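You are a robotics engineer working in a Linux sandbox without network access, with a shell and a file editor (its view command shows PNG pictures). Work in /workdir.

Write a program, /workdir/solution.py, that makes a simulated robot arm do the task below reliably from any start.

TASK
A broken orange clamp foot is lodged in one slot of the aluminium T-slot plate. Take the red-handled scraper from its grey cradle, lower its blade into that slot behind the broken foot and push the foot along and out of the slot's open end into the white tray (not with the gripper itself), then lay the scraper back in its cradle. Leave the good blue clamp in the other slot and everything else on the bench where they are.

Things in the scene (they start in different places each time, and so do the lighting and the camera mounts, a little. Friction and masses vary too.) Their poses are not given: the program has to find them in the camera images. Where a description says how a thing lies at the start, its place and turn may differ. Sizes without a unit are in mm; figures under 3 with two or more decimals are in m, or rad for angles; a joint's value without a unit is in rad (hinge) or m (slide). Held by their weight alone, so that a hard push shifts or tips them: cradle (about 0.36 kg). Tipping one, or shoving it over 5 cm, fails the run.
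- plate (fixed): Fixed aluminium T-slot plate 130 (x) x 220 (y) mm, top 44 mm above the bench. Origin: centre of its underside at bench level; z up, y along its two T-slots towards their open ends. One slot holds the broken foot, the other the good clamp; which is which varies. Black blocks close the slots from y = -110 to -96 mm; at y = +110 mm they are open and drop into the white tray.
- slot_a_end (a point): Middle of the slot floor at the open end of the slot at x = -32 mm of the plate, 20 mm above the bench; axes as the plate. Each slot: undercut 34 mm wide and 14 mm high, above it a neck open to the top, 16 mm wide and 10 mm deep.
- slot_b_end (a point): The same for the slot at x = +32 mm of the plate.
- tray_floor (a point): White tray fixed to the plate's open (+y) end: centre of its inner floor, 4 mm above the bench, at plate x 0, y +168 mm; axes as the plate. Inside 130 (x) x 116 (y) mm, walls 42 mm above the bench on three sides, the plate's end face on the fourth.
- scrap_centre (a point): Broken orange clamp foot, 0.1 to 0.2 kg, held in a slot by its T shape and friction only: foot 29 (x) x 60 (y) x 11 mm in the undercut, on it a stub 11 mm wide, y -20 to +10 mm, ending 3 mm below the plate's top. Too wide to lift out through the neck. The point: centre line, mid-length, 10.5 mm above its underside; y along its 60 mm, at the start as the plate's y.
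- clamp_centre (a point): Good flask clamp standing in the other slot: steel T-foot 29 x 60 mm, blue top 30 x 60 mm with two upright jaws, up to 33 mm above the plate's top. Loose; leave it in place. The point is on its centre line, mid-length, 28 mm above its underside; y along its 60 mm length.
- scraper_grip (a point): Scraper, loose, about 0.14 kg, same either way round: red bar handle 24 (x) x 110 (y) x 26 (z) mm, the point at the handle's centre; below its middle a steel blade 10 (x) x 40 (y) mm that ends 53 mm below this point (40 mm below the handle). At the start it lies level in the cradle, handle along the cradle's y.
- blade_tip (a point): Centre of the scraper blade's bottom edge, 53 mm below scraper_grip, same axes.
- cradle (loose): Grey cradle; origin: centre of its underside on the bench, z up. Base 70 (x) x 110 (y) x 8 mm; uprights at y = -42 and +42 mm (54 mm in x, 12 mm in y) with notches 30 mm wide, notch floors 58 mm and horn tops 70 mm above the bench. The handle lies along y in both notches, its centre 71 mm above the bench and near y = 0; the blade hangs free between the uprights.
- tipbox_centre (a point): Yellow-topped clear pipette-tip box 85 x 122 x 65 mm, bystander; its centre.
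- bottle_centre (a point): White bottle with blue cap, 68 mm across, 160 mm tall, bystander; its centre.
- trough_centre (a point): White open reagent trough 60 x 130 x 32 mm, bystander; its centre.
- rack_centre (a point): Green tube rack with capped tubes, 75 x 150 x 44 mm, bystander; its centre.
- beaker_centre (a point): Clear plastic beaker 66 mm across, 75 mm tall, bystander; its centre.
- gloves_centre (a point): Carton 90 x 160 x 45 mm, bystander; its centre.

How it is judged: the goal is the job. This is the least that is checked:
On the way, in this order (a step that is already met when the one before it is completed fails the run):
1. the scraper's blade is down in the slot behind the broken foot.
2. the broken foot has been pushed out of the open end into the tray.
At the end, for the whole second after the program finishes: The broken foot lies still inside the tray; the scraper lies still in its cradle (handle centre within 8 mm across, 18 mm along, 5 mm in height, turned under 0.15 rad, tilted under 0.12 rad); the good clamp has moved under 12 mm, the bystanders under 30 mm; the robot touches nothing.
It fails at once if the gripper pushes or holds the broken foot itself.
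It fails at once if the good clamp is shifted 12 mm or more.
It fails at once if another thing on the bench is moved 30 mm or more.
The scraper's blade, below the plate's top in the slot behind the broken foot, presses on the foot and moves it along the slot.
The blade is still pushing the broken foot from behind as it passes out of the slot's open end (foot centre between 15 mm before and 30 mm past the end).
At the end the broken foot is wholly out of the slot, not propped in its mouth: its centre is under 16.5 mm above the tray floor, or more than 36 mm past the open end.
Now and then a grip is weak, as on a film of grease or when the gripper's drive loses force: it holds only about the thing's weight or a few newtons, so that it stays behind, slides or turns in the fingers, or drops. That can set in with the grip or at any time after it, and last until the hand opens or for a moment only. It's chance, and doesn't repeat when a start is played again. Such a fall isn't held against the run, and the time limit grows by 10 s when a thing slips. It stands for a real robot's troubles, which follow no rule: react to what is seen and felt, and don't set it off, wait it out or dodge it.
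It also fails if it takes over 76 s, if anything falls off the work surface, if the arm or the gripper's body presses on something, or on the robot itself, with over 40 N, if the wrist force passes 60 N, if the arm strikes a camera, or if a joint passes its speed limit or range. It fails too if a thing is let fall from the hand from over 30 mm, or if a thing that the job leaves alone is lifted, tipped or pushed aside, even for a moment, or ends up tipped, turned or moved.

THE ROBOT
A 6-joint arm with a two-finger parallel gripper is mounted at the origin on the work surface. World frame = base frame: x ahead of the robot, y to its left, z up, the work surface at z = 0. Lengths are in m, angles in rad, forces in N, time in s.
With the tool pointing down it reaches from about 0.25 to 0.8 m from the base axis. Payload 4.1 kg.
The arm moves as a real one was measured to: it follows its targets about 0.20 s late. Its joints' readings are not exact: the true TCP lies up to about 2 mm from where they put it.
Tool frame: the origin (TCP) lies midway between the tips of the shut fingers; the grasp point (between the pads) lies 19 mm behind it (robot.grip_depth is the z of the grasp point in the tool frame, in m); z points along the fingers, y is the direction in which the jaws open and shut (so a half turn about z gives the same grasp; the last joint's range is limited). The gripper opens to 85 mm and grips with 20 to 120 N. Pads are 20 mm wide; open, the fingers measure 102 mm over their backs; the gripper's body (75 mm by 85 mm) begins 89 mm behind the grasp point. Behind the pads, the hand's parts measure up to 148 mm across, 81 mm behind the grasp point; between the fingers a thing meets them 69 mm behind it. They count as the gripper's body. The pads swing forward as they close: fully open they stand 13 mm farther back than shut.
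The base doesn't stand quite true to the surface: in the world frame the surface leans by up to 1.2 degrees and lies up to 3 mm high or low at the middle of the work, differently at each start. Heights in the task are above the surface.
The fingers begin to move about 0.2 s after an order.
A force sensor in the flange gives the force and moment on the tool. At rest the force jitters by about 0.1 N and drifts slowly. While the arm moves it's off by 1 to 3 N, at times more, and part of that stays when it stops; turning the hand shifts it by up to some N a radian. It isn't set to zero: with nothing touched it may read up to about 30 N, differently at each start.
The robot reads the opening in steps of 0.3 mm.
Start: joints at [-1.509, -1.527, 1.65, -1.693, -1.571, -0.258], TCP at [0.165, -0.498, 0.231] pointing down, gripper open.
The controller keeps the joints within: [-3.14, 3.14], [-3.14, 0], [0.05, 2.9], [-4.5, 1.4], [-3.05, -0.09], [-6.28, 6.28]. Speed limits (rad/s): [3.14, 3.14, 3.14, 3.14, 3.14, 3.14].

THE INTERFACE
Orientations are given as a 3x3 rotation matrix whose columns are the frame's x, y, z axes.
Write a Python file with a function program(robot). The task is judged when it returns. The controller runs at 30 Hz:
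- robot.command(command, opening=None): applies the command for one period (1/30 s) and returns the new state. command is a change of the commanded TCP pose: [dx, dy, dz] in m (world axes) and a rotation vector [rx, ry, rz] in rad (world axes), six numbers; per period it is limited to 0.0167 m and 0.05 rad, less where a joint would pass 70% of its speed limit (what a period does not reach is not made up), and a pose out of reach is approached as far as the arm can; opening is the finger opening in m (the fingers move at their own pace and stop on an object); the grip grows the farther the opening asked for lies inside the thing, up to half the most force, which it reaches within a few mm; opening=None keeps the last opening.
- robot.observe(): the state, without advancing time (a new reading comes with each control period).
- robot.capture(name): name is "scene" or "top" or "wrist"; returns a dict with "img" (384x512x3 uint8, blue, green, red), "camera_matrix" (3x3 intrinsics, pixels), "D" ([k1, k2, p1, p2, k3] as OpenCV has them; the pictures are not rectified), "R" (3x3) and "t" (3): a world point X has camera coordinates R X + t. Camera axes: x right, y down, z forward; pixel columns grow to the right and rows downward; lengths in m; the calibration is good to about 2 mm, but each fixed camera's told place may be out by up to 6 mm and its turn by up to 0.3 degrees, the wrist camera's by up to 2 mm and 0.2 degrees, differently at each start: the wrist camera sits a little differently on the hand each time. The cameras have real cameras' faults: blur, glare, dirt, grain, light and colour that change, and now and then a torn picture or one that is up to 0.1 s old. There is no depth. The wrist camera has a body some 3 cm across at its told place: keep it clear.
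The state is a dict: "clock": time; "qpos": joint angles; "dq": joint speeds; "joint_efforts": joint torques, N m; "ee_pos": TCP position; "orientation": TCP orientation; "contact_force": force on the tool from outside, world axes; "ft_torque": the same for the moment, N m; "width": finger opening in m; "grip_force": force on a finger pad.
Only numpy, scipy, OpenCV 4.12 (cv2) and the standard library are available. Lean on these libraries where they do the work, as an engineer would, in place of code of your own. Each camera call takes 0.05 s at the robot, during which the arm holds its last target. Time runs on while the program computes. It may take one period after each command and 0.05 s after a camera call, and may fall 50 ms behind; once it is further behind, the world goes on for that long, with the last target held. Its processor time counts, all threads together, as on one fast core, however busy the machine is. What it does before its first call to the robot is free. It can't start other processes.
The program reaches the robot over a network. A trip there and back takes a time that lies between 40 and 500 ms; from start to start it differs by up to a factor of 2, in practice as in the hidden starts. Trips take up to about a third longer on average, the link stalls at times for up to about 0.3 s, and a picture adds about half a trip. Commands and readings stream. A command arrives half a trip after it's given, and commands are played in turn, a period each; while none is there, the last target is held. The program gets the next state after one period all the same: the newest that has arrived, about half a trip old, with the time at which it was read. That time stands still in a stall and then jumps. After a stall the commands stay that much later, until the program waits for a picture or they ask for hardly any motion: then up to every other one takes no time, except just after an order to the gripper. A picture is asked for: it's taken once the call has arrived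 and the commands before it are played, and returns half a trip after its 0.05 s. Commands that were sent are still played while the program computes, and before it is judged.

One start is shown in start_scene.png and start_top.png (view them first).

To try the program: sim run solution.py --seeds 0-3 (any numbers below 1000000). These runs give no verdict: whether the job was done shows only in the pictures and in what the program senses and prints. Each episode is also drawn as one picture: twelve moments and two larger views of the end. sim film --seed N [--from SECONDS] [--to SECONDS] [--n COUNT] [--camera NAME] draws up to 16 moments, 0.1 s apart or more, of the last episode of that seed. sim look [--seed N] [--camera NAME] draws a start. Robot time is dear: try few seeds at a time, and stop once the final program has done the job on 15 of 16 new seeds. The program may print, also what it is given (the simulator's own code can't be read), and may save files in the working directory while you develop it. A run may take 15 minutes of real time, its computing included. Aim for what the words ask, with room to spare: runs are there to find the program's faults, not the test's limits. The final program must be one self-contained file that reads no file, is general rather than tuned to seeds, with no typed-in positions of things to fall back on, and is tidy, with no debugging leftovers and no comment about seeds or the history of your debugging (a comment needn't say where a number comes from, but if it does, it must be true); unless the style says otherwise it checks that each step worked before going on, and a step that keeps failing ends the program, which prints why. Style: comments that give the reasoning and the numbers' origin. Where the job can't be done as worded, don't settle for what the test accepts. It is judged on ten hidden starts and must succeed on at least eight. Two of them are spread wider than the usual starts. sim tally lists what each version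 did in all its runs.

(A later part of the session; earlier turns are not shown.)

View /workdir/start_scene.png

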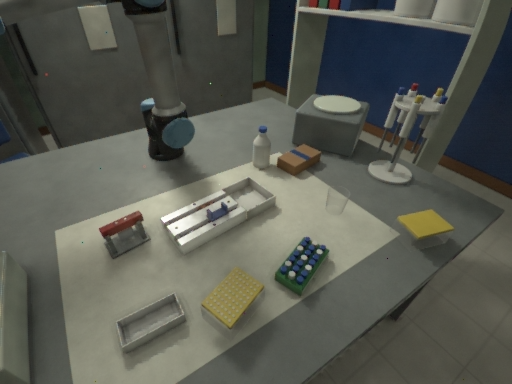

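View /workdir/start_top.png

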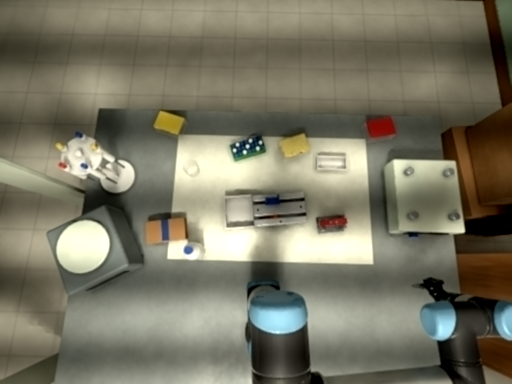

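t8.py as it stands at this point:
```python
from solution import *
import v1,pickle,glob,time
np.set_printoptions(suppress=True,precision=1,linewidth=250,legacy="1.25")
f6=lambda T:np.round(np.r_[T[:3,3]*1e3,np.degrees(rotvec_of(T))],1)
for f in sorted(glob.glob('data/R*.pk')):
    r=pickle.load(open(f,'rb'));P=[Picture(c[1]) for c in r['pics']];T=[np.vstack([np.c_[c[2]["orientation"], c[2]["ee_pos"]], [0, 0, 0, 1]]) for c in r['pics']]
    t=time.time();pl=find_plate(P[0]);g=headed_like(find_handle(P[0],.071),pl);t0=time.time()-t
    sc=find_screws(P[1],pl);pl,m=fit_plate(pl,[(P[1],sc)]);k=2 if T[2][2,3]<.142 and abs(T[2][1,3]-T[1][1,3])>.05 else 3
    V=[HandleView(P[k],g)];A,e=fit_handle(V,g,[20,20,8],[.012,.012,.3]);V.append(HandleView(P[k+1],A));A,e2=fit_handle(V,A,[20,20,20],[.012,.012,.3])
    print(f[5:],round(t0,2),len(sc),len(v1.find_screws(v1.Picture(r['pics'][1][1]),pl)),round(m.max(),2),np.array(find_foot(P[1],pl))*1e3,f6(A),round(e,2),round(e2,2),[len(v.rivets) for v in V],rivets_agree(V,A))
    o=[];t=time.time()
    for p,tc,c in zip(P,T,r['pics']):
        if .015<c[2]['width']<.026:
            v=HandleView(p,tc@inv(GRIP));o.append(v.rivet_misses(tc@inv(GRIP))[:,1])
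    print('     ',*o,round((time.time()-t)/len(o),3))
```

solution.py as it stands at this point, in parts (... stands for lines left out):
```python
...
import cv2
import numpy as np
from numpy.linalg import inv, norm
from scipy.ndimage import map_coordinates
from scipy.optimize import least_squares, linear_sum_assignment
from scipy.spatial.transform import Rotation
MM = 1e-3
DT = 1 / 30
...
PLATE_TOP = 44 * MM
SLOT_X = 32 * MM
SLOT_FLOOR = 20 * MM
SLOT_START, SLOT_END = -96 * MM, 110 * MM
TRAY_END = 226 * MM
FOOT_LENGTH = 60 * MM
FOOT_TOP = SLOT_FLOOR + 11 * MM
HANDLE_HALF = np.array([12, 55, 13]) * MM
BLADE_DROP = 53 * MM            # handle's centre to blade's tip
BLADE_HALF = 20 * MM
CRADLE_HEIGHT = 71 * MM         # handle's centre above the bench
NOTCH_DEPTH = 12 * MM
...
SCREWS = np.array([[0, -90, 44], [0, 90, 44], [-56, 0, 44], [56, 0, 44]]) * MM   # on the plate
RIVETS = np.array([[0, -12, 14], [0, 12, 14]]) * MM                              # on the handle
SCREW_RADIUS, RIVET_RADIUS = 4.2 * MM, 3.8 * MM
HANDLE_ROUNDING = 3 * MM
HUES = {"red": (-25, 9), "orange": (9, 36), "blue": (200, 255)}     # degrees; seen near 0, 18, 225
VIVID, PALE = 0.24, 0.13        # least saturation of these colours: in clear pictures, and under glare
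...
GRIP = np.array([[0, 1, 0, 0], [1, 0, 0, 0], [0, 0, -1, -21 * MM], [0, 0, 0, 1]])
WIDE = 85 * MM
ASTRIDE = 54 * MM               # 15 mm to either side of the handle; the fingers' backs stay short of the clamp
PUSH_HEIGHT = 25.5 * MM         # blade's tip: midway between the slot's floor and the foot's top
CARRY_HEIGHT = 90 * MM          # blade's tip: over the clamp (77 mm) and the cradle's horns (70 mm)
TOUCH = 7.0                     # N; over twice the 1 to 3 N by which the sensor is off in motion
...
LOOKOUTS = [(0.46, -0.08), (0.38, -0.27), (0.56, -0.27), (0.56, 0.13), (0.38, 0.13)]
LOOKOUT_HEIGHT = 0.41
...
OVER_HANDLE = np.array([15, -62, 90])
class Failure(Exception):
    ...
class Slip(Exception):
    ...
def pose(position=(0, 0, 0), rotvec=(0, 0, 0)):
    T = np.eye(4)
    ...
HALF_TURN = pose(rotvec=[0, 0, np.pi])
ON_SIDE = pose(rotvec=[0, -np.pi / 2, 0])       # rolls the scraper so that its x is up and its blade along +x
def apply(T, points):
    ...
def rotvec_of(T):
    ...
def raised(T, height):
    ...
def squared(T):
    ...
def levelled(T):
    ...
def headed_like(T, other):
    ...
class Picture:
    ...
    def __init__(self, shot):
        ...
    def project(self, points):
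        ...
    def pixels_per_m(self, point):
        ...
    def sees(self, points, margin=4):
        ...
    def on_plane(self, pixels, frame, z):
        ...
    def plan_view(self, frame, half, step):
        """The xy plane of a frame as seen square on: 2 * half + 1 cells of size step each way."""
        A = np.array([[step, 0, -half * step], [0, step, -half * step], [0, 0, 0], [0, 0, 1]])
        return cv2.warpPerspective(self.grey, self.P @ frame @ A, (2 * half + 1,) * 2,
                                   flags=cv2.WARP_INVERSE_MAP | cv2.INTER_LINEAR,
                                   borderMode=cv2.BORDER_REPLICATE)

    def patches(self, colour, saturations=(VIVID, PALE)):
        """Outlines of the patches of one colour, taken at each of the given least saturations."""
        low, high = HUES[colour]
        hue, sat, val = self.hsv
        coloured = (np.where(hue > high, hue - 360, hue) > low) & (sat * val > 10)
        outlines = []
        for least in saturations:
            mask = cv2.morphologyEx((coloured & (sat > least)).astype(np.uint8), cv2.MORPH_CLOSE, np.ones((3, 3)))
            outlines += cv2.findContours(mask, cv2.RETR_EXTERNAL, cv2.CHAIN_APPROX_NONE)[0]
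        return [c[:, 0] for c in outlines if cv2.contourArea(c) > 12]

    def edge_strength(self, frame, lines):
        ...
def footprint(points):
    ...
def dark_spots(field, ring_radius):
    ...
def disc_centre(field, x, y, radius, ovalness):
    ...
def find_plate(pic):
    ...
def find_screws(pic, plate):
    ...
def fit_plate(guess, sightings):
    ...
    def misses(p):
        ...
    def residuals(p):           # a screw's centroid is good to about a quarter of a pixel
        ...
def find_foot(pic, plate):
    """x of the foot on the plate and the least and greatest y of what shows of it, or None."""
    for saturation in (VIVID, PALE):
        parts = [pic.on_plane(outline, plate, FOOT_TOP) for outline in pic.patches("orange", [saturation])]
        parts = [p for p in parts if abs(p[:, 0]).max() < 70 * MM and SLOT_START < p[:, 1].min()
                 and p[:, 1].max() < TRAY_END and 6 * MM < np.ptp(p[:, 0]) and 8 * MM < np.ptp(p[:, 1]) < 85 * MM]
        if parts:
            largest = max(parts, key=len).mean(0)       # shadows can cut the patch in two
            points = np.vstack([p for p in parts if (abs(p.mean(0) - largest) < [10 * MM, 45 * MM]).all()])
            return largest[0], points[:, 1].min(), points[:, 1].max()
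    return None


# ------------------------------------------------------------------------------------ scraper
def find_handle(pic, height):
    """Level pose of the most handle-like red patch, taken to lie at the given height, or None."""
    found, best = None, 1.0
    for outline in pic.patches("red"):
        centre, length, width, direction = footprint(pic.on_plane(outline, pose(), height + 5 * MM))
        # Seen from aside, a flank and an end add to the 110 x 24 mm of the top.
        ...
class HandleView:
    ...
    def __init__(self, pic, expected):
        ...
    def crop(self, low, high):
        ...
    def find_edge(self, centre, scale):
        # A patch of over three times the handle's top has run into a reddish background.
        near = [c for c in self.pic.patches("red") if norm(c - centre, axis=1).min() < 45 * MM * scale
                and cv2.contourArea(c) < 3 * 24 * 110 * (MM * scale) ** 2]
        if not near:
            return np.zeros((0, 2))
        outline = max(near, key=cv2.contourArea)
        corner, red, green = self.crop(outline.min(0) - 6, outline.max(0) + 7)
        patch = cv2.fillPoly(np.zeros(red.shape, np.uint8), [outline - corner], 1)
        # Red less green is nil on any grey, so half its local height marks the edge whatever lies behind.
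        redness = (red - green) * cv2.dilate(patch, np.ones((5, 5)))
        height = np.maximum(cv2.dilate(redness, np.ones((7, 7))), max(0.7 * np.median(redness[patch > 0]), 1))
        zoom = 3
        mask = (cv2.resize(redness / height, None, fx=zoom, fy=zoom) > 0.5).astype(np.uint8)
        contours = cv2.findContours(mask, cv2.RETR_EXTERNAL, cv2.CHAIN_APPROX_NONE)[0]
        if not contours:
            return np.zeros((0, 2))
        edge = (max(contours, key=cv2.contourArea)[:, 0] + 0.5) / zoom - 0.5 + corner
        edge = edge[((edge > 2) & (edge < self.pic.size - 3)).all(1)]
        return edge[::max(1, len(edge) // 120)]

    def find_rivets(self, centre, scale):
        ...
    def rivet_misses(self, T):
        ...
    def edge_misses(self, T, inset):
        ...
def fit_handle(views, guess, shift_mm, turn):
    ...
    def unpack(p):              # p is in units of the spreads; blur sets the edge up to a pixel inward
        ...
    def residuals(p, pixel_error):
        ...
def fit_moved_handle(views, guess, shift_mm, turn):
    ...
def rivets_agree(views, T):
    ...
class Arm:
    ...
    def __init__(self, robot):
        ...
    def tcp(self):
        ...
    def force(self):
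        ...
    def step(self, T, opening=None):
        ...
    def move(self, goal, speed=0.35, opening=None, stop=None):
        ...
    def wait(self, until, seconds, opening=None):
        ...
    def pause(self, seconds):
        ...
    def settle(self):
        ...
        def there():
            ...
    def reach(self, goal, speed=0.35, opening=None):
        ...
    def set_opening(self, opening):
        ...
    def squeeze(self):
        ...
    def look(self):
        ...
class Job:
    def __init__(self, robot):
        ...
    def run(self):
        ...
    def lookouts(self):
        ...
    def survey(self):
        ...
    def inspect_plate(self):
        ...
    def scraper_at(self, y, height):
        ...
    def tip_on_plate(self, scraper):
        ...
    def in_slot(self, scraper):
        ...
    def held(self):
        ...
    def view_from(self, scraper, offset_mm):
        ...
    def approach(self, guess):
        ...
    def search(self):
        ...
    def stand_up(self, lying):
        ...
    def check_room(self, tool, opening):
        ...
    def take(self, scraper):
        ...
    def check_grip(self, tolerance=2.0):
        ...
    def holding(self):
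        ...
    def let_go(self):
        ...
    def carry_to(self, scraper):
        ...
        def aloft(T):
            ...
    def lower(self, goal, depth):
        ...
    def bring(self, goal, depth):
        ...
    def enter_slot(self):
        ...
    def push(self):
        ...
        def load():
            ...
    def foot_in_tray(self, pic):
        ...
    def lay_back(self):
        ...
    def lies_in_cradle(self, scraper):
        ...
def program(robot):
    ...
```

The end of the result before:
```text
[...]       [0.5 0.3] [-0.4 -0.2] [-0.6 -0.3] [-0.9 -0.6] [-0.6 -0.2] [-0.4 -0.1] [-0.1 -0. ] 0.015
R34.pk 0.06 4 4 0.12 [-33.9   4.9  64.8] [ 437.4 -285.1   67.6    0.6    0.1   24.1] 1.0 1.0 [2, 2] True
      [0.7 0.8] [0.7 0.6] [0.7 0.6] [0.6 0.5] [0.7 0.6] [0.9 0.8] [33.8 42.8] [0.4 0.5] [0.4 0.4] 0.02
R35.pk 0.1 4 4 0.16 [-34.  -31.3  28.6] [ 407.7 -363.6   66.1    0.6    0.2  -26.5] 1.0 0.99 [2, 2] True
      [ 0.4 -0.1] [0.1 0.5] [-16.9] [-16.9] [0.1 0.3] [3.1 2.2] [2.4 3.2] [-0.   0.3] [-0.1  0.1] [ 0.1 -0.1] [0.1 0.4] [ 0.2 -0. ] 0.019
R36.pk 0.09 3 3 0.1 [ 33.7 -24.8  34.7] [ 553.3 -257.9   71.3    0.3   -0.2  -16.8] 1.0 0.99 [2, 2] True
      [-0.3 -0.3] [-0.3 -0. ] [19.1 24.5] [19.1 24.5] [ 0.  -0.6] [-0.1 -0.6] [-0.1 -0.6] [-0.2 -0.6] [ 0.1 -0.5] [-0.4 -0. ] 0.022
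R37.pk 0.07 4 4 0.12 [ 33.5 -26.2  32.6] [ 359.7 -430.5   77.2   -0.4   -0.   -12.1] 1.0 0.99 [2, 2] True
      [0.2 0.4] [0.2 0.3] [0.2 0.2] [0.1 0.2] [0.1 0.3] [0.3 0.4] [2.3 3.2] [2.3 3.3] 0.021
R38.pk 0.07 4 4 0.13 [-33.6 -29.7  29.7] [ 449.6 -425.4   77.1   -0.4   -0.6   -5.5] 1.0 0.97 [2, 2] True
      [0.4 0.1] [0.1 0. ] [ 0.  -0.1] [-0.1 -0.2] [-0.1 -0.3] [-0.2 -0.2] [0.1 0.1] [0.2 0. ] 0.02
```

```bash
cd /workdir; cat > t9.py <<'E'
from solution import *
import pickle,glob,sys
np.set_printoptions(suppress=True,precision=1,linewidth=250,legacy="1.25")
rng=np.random.default_rng(0)
def deg(c,m):
    i=c['img'].astype('f4')
    if m=='haze': i=i*.6+75
    if m=='dark': i=i*.45+rng.normal(0,3,i.shape)
    if m=='bright': i=i*1.45
    if m=='blur': i=cv2.GaussianBlur(i,(0,0),1.2)
    if m=='cast': i=i*np.dstack([np.tile(np.linspace(1,.82,512),(384,1)),np.ones((384,512)),np.tile(np.linspace(1,1.15,512),(384,1))])
    return dict(c,img=i.clip(0,255).astype('u1'))
for f in sorted(glob.glob('data/R*.pk')):
  r=pickle.load(open(f,'rb'));T=[np.vstack([np.c_[c[2]["orientation"], c[2]["ee_pos"]], [0, 0, 0, 1]]) for c in r['pics']]
  k=2 if T[2][2,3]<.142 and abs(T[2][1,3]-T[1][1,3])>.05 else 3;out=[]
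  for m in ('','haze','dark','bright','blur','cast'):
    P=[Picture(deg(c[1],m)) for c in r['pics'][:k+3]];msg=''
    pl=find_plate(P[0]);g=find_handle(P[0],.071)
    if pl is None: msg+='noplate ';pl=pl0
    if g is None: msg+='nohandle ';g=A0
    if find_foot(P[0],pl) is None: msg+='nofoot0 '
    g=headed_like(g,pl);sc=find_screws(P[1],pl)
    if len(sc)<3: msg+='screws%d '%len(sc)
    else: pl,_=fit_plate(pl,[(P[1],sc)])
    ft=find_foot(P[1],pl)
    V=[HandleView(P[k],g)];A,e=fit_handle(V,g,[20,20,8],[.012,.012,.3]);V.append(HandleView(P[k+1],A));A,e2=fit_handle(V,A,[20,20,20],[.012,.012,.3])
    if not m: pl0,A0,f0=pl,A,ft
    if ft is None or abs(ft[2]-f0[2])>.012: msg+='foot '
    if not((e2>.55 and rivets_agree(V,A)) or e2>.7) or e<.4: msg+='handle '
    if len(HandleView(P[k+2],T[k+2]@inv(GRIP)).rivets)<2: msg+='riv '
    d=max(norm((pl-pl0)[:3,3]),norm((A-A0)[:3,3]))*1e3
    if msg or d>1: out.append((m,msg,round(d,1)))
  print(f[5:],out)
E
OMP_NUM_THREADS=1 python3 t9.py
```

```text
R102.pk [('haze', 'foot ', 0.1)]
R2.pk [('haze', 'foot ', 0.1)]
R20.pk [('haze', 'foot ', 0.1)]
R21.pk [('haze', 'foot ', 0.0)]
R22.pk [('haze', 'foot ', 0.0)]
R23.pk [('haze', 'foot ', 0.1)]
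R24.pk [('bright', 'foot ', 0.3)]
R3.pk [('haze', 'foot ', 0.1)]
R30.pk []
R31.pk [('haze', 'riv ', 0.1)]
R32.pk [('haze', 'foot ', 0.0)]
R33.pk []
R34.pk [('haze', 'foot ', 0.0)]
R35.pk [('haze', 'foot ', 0.0)]
R36.pk [('haze', 'foot ', 0.0)]
R37.pk []
R38.pk []
```

```bash
cd /workdir; python3 - <<'E'
s=open('solution.py').read()
a=s.index('    for saturation in (VIVID, PALE):\n        parts');b=s.index('# ------------------------------------------------------------------------------------ scraper')
s=s[:a]+'''    parts = [pic.on_plane(outline, plate, FOOT_TOP) for outline in pic.patches("orange")]
    parts = [p for p in parts if abs(p[:, 0]).max() < 70 * MM and SLOT_START < p[:, 1].min()
             and p[:, 1].max() < TRAY_END and 6 * MM < np.ptp(p[:, 0]) < 70 * MM
             and 8 * MM < np.ptp(p[:, 1]) < 85 * MM]
    if not parts:
        return None
    surest = parts[0].mean(0)                   # shadow and glare can cut it up: gather what lies by this part
    points = np.vstack([p for p in parts if (abs(p.mean(0) - surest) < [10 * MM, 45 * MM]).all()])
    return surest[0], points[:, 1].min(), points[:, 1].max()


'''+s[b:]
def rep(a,b):
    global s
    assert s.count(a)==1,a
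    s=s.replace(a,b)
rep('''    def patches(self, colour, saturations=(VIVID, PALE)):
        """Outlines of the patches of one colour, taken at each of the given least saturations."""''','''    def patches(self, colour):
        """Outlines of the patches of one colour: the vivid ones, largest first, then again with
        their pale parts."""''')
rep("for least in saturations:","for least in (VIVID, PALE):")
rep('''            outlines += cv2.findContours(mask, cv2.RETR_EXTERNAL, cv2.CHAIN_APPROX_NONE)[0]
''','''            contours = cv2.findContours(mask, cv2.RETR_EXTERNAL, cv2.CHAIN_APPROX_NONE)[0]
            outlines += sorted(contours, key=cv2.contourArea, reverse=True)
''')
open('solution.py','w').write(s)
E
OMP_NUM_THREADS=1 python3 t9.py | grep -v '\[\]'; OMP_NUM_THREADS=1 python3 t8.py | grep pk | cut -c1-50; awk 'length>120' solution.py
```

```text
R102.pk [('haze', 'foot ', 0.1)]
R24.pk [('bright', 'foot ', 0.3)]
R31.pk [('haze', 'riv ', 0.1)]
R102.pk 0.09 4 4 0.22 [ 33.4 -19.6  38.6] [ 450.6 
R2.pk 0.06 4 4 0.1 [33.6 -0.1 57.2] [ 610.9 -267.1
R20.pk 0.07 4 4 0.45 [-33.9 -29.1  31.2] [ 424.4 -
R21.pk 0.09 4 4 0.13 [-33.4  13.8  74.2] [ 428.9 -
R22.pk 0.09 4 4 0.1 [-33.8  14.1  74.9] [ 597.  -2
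R23.pk 0.09 4 4 0.08 [33.  -9.1 50. ] [ 456.7 -373
R24.pk 0.14 4 4 0.18 [33.5  6.3 67. ] [ 366.3 -419
R3.pk 0.09 3 3 0.17 [ 33.5 -26.7  34.2] [ 422.9 -2
R30.pk 0.08 4 4 0.14 [-33.9   7.3  68.8] [ 464.7 -
R31.pk 0.08 4 4 0.21 [33.3 -6.6 42. ] [ 364.  -369
R32.pk 0.07 4 4 0.16 [-33.6  13.5  74.3] [ 633.2 -
R33.pk 0.07 4 4 0.12 [32.9 -7.9 52. ] [ 547.5 -372
R34.pk 0.07 4 4 0.12 [-33.9   4.9  64.8] [ 437.4 -
R35.pk 0.07 4 4 0.16 [-34.  -31.3  28.6] [ 407.7 -
R36.pk 0.06 3 3 0.1 [ 33.7 -26.   34.7] [ 553.3 -2
R37.pk 0.05 4 4 0.12 [ 33.5 -27.3  33.6] [ 359.7 -
R38.pk 0.06 4 4 0.13 [-33.6 -30.8  30.8] [ 449.6 -
```

```bash
cd /workdir; sim run solution.py --seeds 200-207 | sed 's/(forces smoothed.*limit)//' | grep -v "printed\|drawn"
```

```text
seed 200: ran (35.78 s)
  peaks : {'wrist_N': 7.96, 'joint_speed': 0.33}
    Done: the foot lies in the tray and the scraper in its cradle.
seed 201: ran (37.23 s, 0.07 s of it while the program computed)
  peaks : {'wrist_N': 4.77, 'joint_speed': 0.42}
    Done: the foot lies in the tray and the scraper in its cradle.
seed 202: ran (37.1 s, 0.07 s of it while the program computed)
  peaks : {'wrist_N': 4.9, 'joint_speed': 0.42}
    Done: the foot lies in the tray and the scraper in its cradle.
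seed 203: ran (37.1 s)
  peaks : {'wrist_N': 6.84, 'joint_speed': 0.37}
    Done: the foot lies in the tray and the scraper in its cradle.
seed 204: ran (37.34 s)
  peaks : {'wrist_N': 5.36, 'joint_speed': 0.41}
    Done: the foot lies in the tray and the scraper in its cradle.
seed 205: ran (35.97 s)
  peaks : {'wrist_N': 6.43, 'joint_speed': 0.41}
    Done: the foot lies in the tray and the scraper in its cradle.
seed 206: ran (35.62 s, 0.07 s of it while the program computed)
  peaks : {'wrist_N': 7.47, 'joint_speed': 0.39}
    Done: the foot lies in the tray and the scraper in its cradle.
seed 207: ran (34.88 s, 0.07 s of it while the program computed)
  peaks : {'wrist_N': 6.96, 'joint_speed': 0.43}
    Done: the foot lies in the tray and the scraper in its cradle.
8 run
```

```bash
cd /workdir; sim run solution.py --seeds 208-215 | sed 's/(forces smoothed.*limit)//' | grep -v "printed\|drawn"; python3 - <<'E'
import cv2,glob,numpy as np
for n,rg in (('m',range(200,208)),('m2',range(208,216))):
    R=[]
    for s in rg:
        I=cv2.imread(glob.glob('pics/film_*_%d.png'%s)[-1])
        f=lambda i:cv2.resize(i,(330,300),interpolation=cv2.INTER_CUBIC)
        a=np.hstack([f(I[70:210,50:260]),f(I[520:660,950:1160]),f(I[675:975,150:480])]);cv2.putText(a,str(s),(5,20),0,.7,(0,255,255),2);R.append(a)
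    cv2.imwrite(n+'.png',np.vstack([np.hstack(R[i:i+2]) for i in range(0,8,2)]))
E
```

View /workdir/m.png

View /workdir/m2.png

```text
seed 208: ran (38.15 s, 0.08 s of it while the program computed)
  peaks : {'wrist_N': 7.54, 'joint_speed': 0.42}
    Done: the foot lies in the tray and the scraper in its cradle.
seed 209: ran (40.67 s, 0.07 s of it while the program computed)
  peaks : {'wrist_N': 4.81, 'joint_speed': 0.38}
    Done: the foot lies in the tray and the scraper in its cradle.
seed 210: ran (35.18 s, 0.06 s of it while the program computed)
  peaks : {'wrist_N': 6.54, 'joint_speed': 0.44}
    Done: the foot lies in the tray and the scraper in its cradle.
seed 211: ran (36.65 s)
  peaks : {'wrist_N': 5.98, 'joint_speed': 0.38}
    Done: the foot lies in the tray and the scraper in its cradle.
seed 212: ran (37.99 s, 0.07 s of it while the program computed)
  peaks : {'wrist_N': 7.25, 'joint_speed': 0.41}
    Done: the foot lies in the tray and the scraper in its cradle.
seed 213: ran (36.65 s, 0.07 s of it while the program computed)
  peaks : {'wrist_N': 4.84, 'joint_speed': 0.37}
    Done: the foot lies in the tray and the scraper in its cradle.
seed 214: ran (36.62 s, 0.05 s of it while the program computed)
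  peaks : {'wrist_N': 5.52, 'joint_speed': 0.39}
    Done: the foot lies in the tray and the scraper in its cradle.
seed 215: ran (36.91 s)
  peaks : {'wrist_N': 7.34, 'joint_speed': 0.4}
    Done: the foot lies in the tray and the scraper in its cradle.
8 run
```

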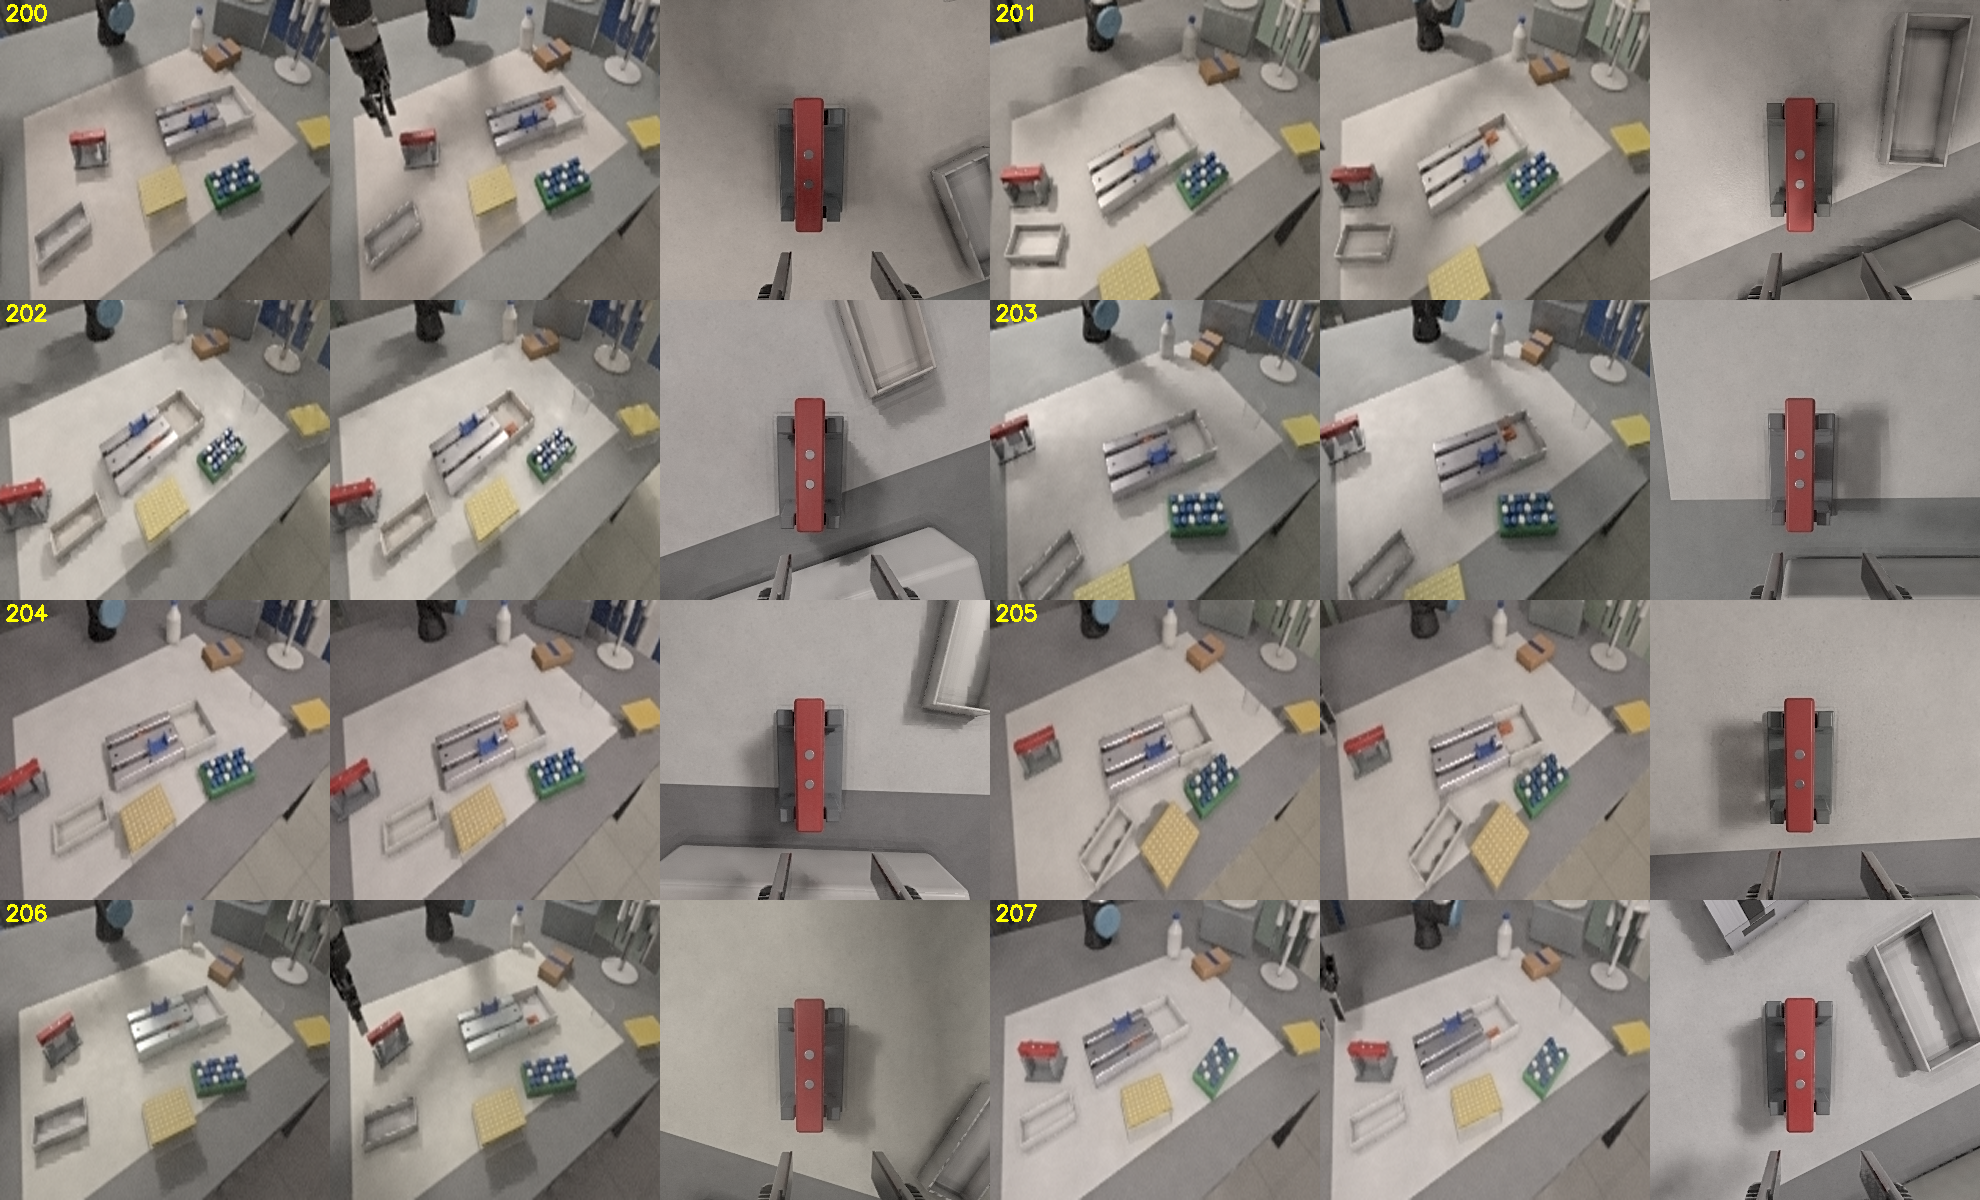

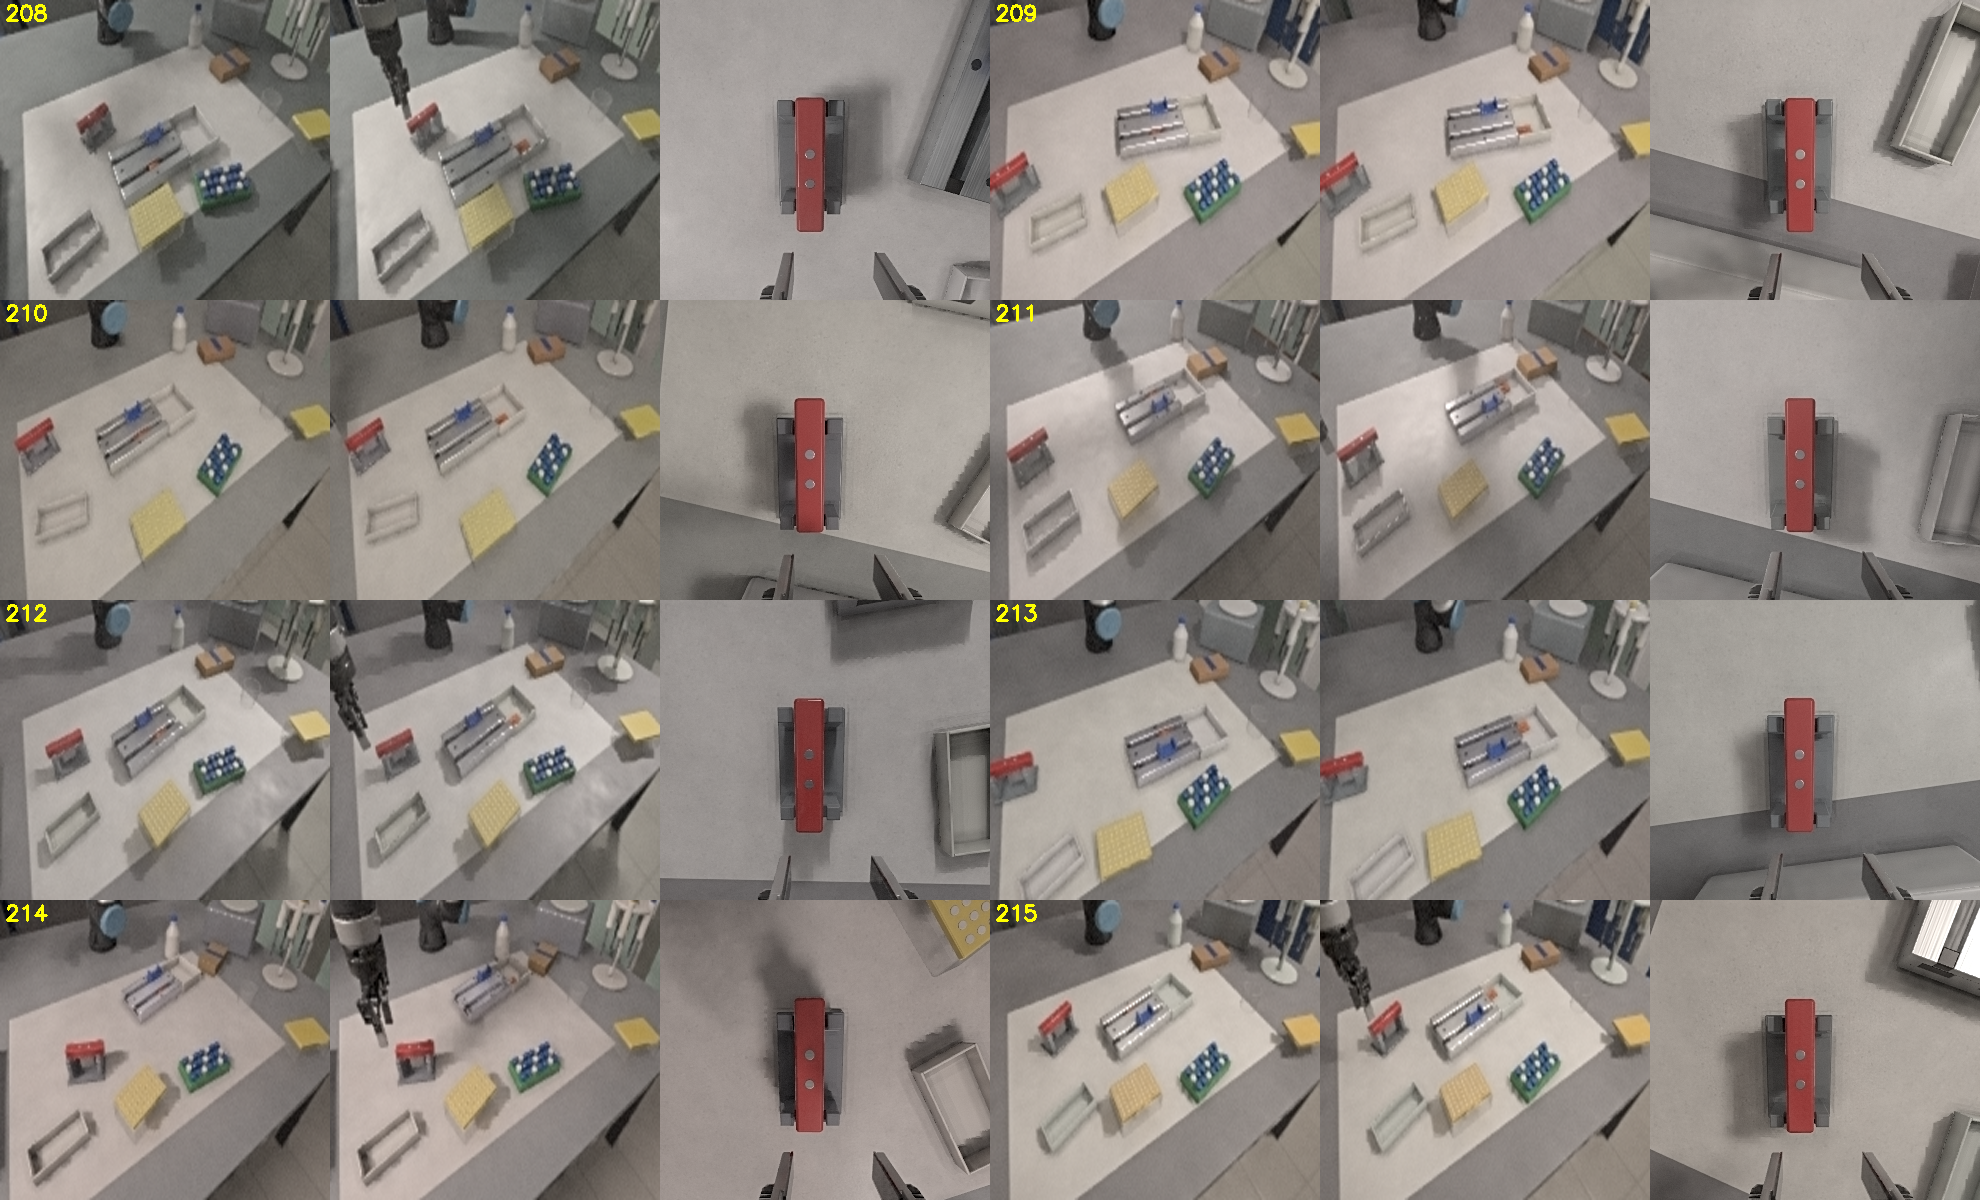

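```bash
cd /workdir; cat > t10.py <<'E'
from solution import *
import pickle
np.set_printoptions(suppress=True,precision=1,legacy="1.25")
f6=lambda T:np.round(np.r_[T[:3,3]*1e3,np.degrees(rotvec_of(T))],1)
for sd in (31,32,37,3):
    r=pickle.load(open('data/R%d.pk'%sd,'rb'));P=[Picture(c[1]) for c in r['pics']]
    k=[i for i,c in enumerate(r['pics']) if c[2]['ee_pos'][2]>.4][1]
    j=Job.__new__(Job);j.plate=find_plate(P[0]);j.home=pose();it=iter(P[k+1:])
    j.lookouts=lambda:iter([P[k]]);j.view_from=lambda g,o:HandleView(next(it),g)
    j.stand_up=lambda T:print(sd,'on side',f6(T@inv(ON_SIDE)))
    j.search()
    if sd==37:
        g=pose([.3597,-.4305,.0772],[0,0,-.211]);V=[HandleView(P[k+4],g)];T,e=fit_moved_handle(V,g,[20,20,8],[.15,.1,.3]);V.append(HandleView(P[k+5],T));T,e=fit_handle(V,T,[20,20,20],[.15,.1,.3]);print('rolled',f6(T),e,rivets_agree(V,T))
E
python3 t10.py; sed -n 1,62p solution.py; sim tally solution.py | tail -25
```

```text
31 on side [ 538.6 -233.6   12.3   -0.2    1.5 -165.2]
32 on side [ 484.2 -107.1   15.4    0.9   -0.1  -13.6]
37 on side [ 540.4 -190.4   15.9    0.1    0.2  141. ]
rolled [ 359.2 -427.4   81.1   -4.   -28.8  -11.1] 0.9960474308300395 True
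3 on side [ 468.4 -216.3   11.4   -1.    -0.4   48.2]
"""Push the broken clamp foot out of its T-slot with the scraper, then lay the scraper back.

Everything is measured with the wrist camera. The fixed cameras are told to 6 mm and can be
washed out, while the 10 mm blade has only 3 mm to either side in the slot's 16 mm neck. The slot
and the scraper in the hand are both measured with the hand turned the same way, so the error in
the wrist camera's told place (up to 2 mm) is common to them and drops out.

The grip may go weak at any time, so the scraper's place in the hand is looked at after each stage.
If it has moved, it is set down where it is supported (slot or cradle) and taken afresh.

Poses are 4x4 matrices, lengths are in m.
"""
import cv2
import numpy as np
from numpy.linalg import inv, norm
from scipy.ndimage import map_coordinates
from scipy.optimize import least_squares, linear_sum_assignment
from scipy.spatial.transform import Rotation

MM = 1e-3
DT = 1 / 30

# Geometry from the task's description.
PLATE_TOP = 44 * MM
SLOT_X = 32 * MM
SLOT_FLOOR = 20 * MM
SLOT_START, SLOT_END = -96 * MM, 110 * MM
TRAY_END = 226 * MM
FOOT_LENGTH = 60 * MM
FOOT_TOP = SLOT_FLOOR + 11 * MM
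HANDLE_HALF = np.array([12, 55, 13]) * MM
BLADE_DROP = 53 * MM            # handle's centre to blade's tip
BLADE_HALF = 20 * MM
CRADLE_HEIGHT = 71 * MM         # handle's centre above the bench
NOTCH_DEPTH = 12 * MM

# Marks that the description leaves out, measured in wrist pictures.
SCREWS = np.array([[0, -90, 44], [0, 90, 44], [-56, 0, 44], [56, 0, 44]]) * MM   # on the plate
RIVETS = np.array([[0, -12, 14], [0, 12, 14]]) * MM                              # on the handle
SCREW_RADIUS, RIVET_RADIUS = 4.2 * MM, 3.8 * MM
HANDLE_ROUNDING = 3 * MM
HUES = {"red": (-25, 9), "orange": (9, 36), "blue": (200, 255)}     # degrees; seen near 0, 18, 225
VIVID, PALE = 0.24, 0.13        # least saturation of these colours: in clear pictures, and under glare

# The tool in the scraper's frame: jaws across the handle, camera over its +y end, and the handle's
# centre 2 mm deeper than the grasp point, which is 19 mm behind the TCP.
GRIP = np.array([[0, 1, 0, 0], [1, 0, 0, 0], [0, 0, -1, -21 * MM], [0, 0, 0, 1]])
WIDE = 85 * MM
ASTRIDE = 54 * MM               # 15 mm to either side of the handle; the fingers' backs stay short of the clamp
PUSH_HEIGHT = 25.5 * MM         # blade's tip: midway between the slot's floor and the foot's top
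CARRY_HEIGHT = 90 * MM          # blade's tip: over the clamp (77 mm) and the cradle's horns (70 mm)
TOUCH = 7.0                     # N; over twice the 1 to 3 N by which the sensor is off in motion

# Where the hand goes to look over the bench (TCP x, y). From 0.41 m up a picture spans about
# 0.45 x 1.0 m; the first place covers the middle of the arm's reach, the others what lies round it.
LOOKOUTS = [(0.46, -0.08), (0.38, -0.27), (0.56, -0.27), (0.56, 0.13), (0.38, 0.13)]
LOOKOUT_HEIGHT = 0.41
# From the grip to where the camera, 82 mm ahead of the TCP and 15 mm to its left, is about over the
# handle (mm). The fingertips stay 0.14 m up, over the 0.11 m appliance that may stand by the cradle.
OVER_HANDLE = np.array([15, -62, 90])


versions 1-13: 25 runs
version 14, clear.py: 3 runs, on seeds 40-42; peak wrist force 9 N, highest fall 3 mm, largest shift of a thing to be left alone 0 mm
version 15, dev.py: 1 runs, on seeds 30; peak wrist force 8 N, highest fall 2 mm, largest shift of a thing to be left alone 0 mm
version 16, dev.py: 1 runs, on seeds 35; peak wrist force 7 N, highest fall 3 mm, largest shift of a thing to be left alone 0 mm
version 17, dev.py: 1 runs, on seeds 36; peak wrist force 6 N, highest fall 7 mm, largest shift of a thing to be left alone 0 mm
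version 18, dev.py: 1 runs, on seeds 3; peak wrist force 9 N, highest fall 63 mm, largest shift of a thing to be left alone 0 mm
version 19, dev.py: 1 runs, on seeds 37; peak wrist force 24 N, highest fall 30 mm, largest shift of a thing to be left alone 0 mm
version 20, dev.py: 1 runs, on seeds 38; peak wrist force 6 N, highest fall 39 mm, largest shift of a thing to be left alone 0 mm
version 21, dev.py: 1 runs, on seeds 35; peak wrist force 7 N, highest fall 2 mm, largest shift of a thing to be left alone 0 mm
version 22, dev.py: 1 runs, on seeds 37; peak wrist force 24 N, highest fall 24 mm, largest shift of a thing to be left alone 0 mm
version 23, solution.py: 8 runs, on seeds 100-107; peak wrist force 7 N, highest fall 6 mm, largest shift of a thing to be left alone 0 mm
version 24, dev.py: 1 runs, on seeds 102; peak wrist force 7 N, highest fall 2 mm, largest shift of a thing to be left alone 0 mm
version 25, solution.py as it stands: 16 runs, on seeds 200-215; peak wrist force 8 N, highest fall 3 mm, largest shift of a thing to be left alone 0 mm
```

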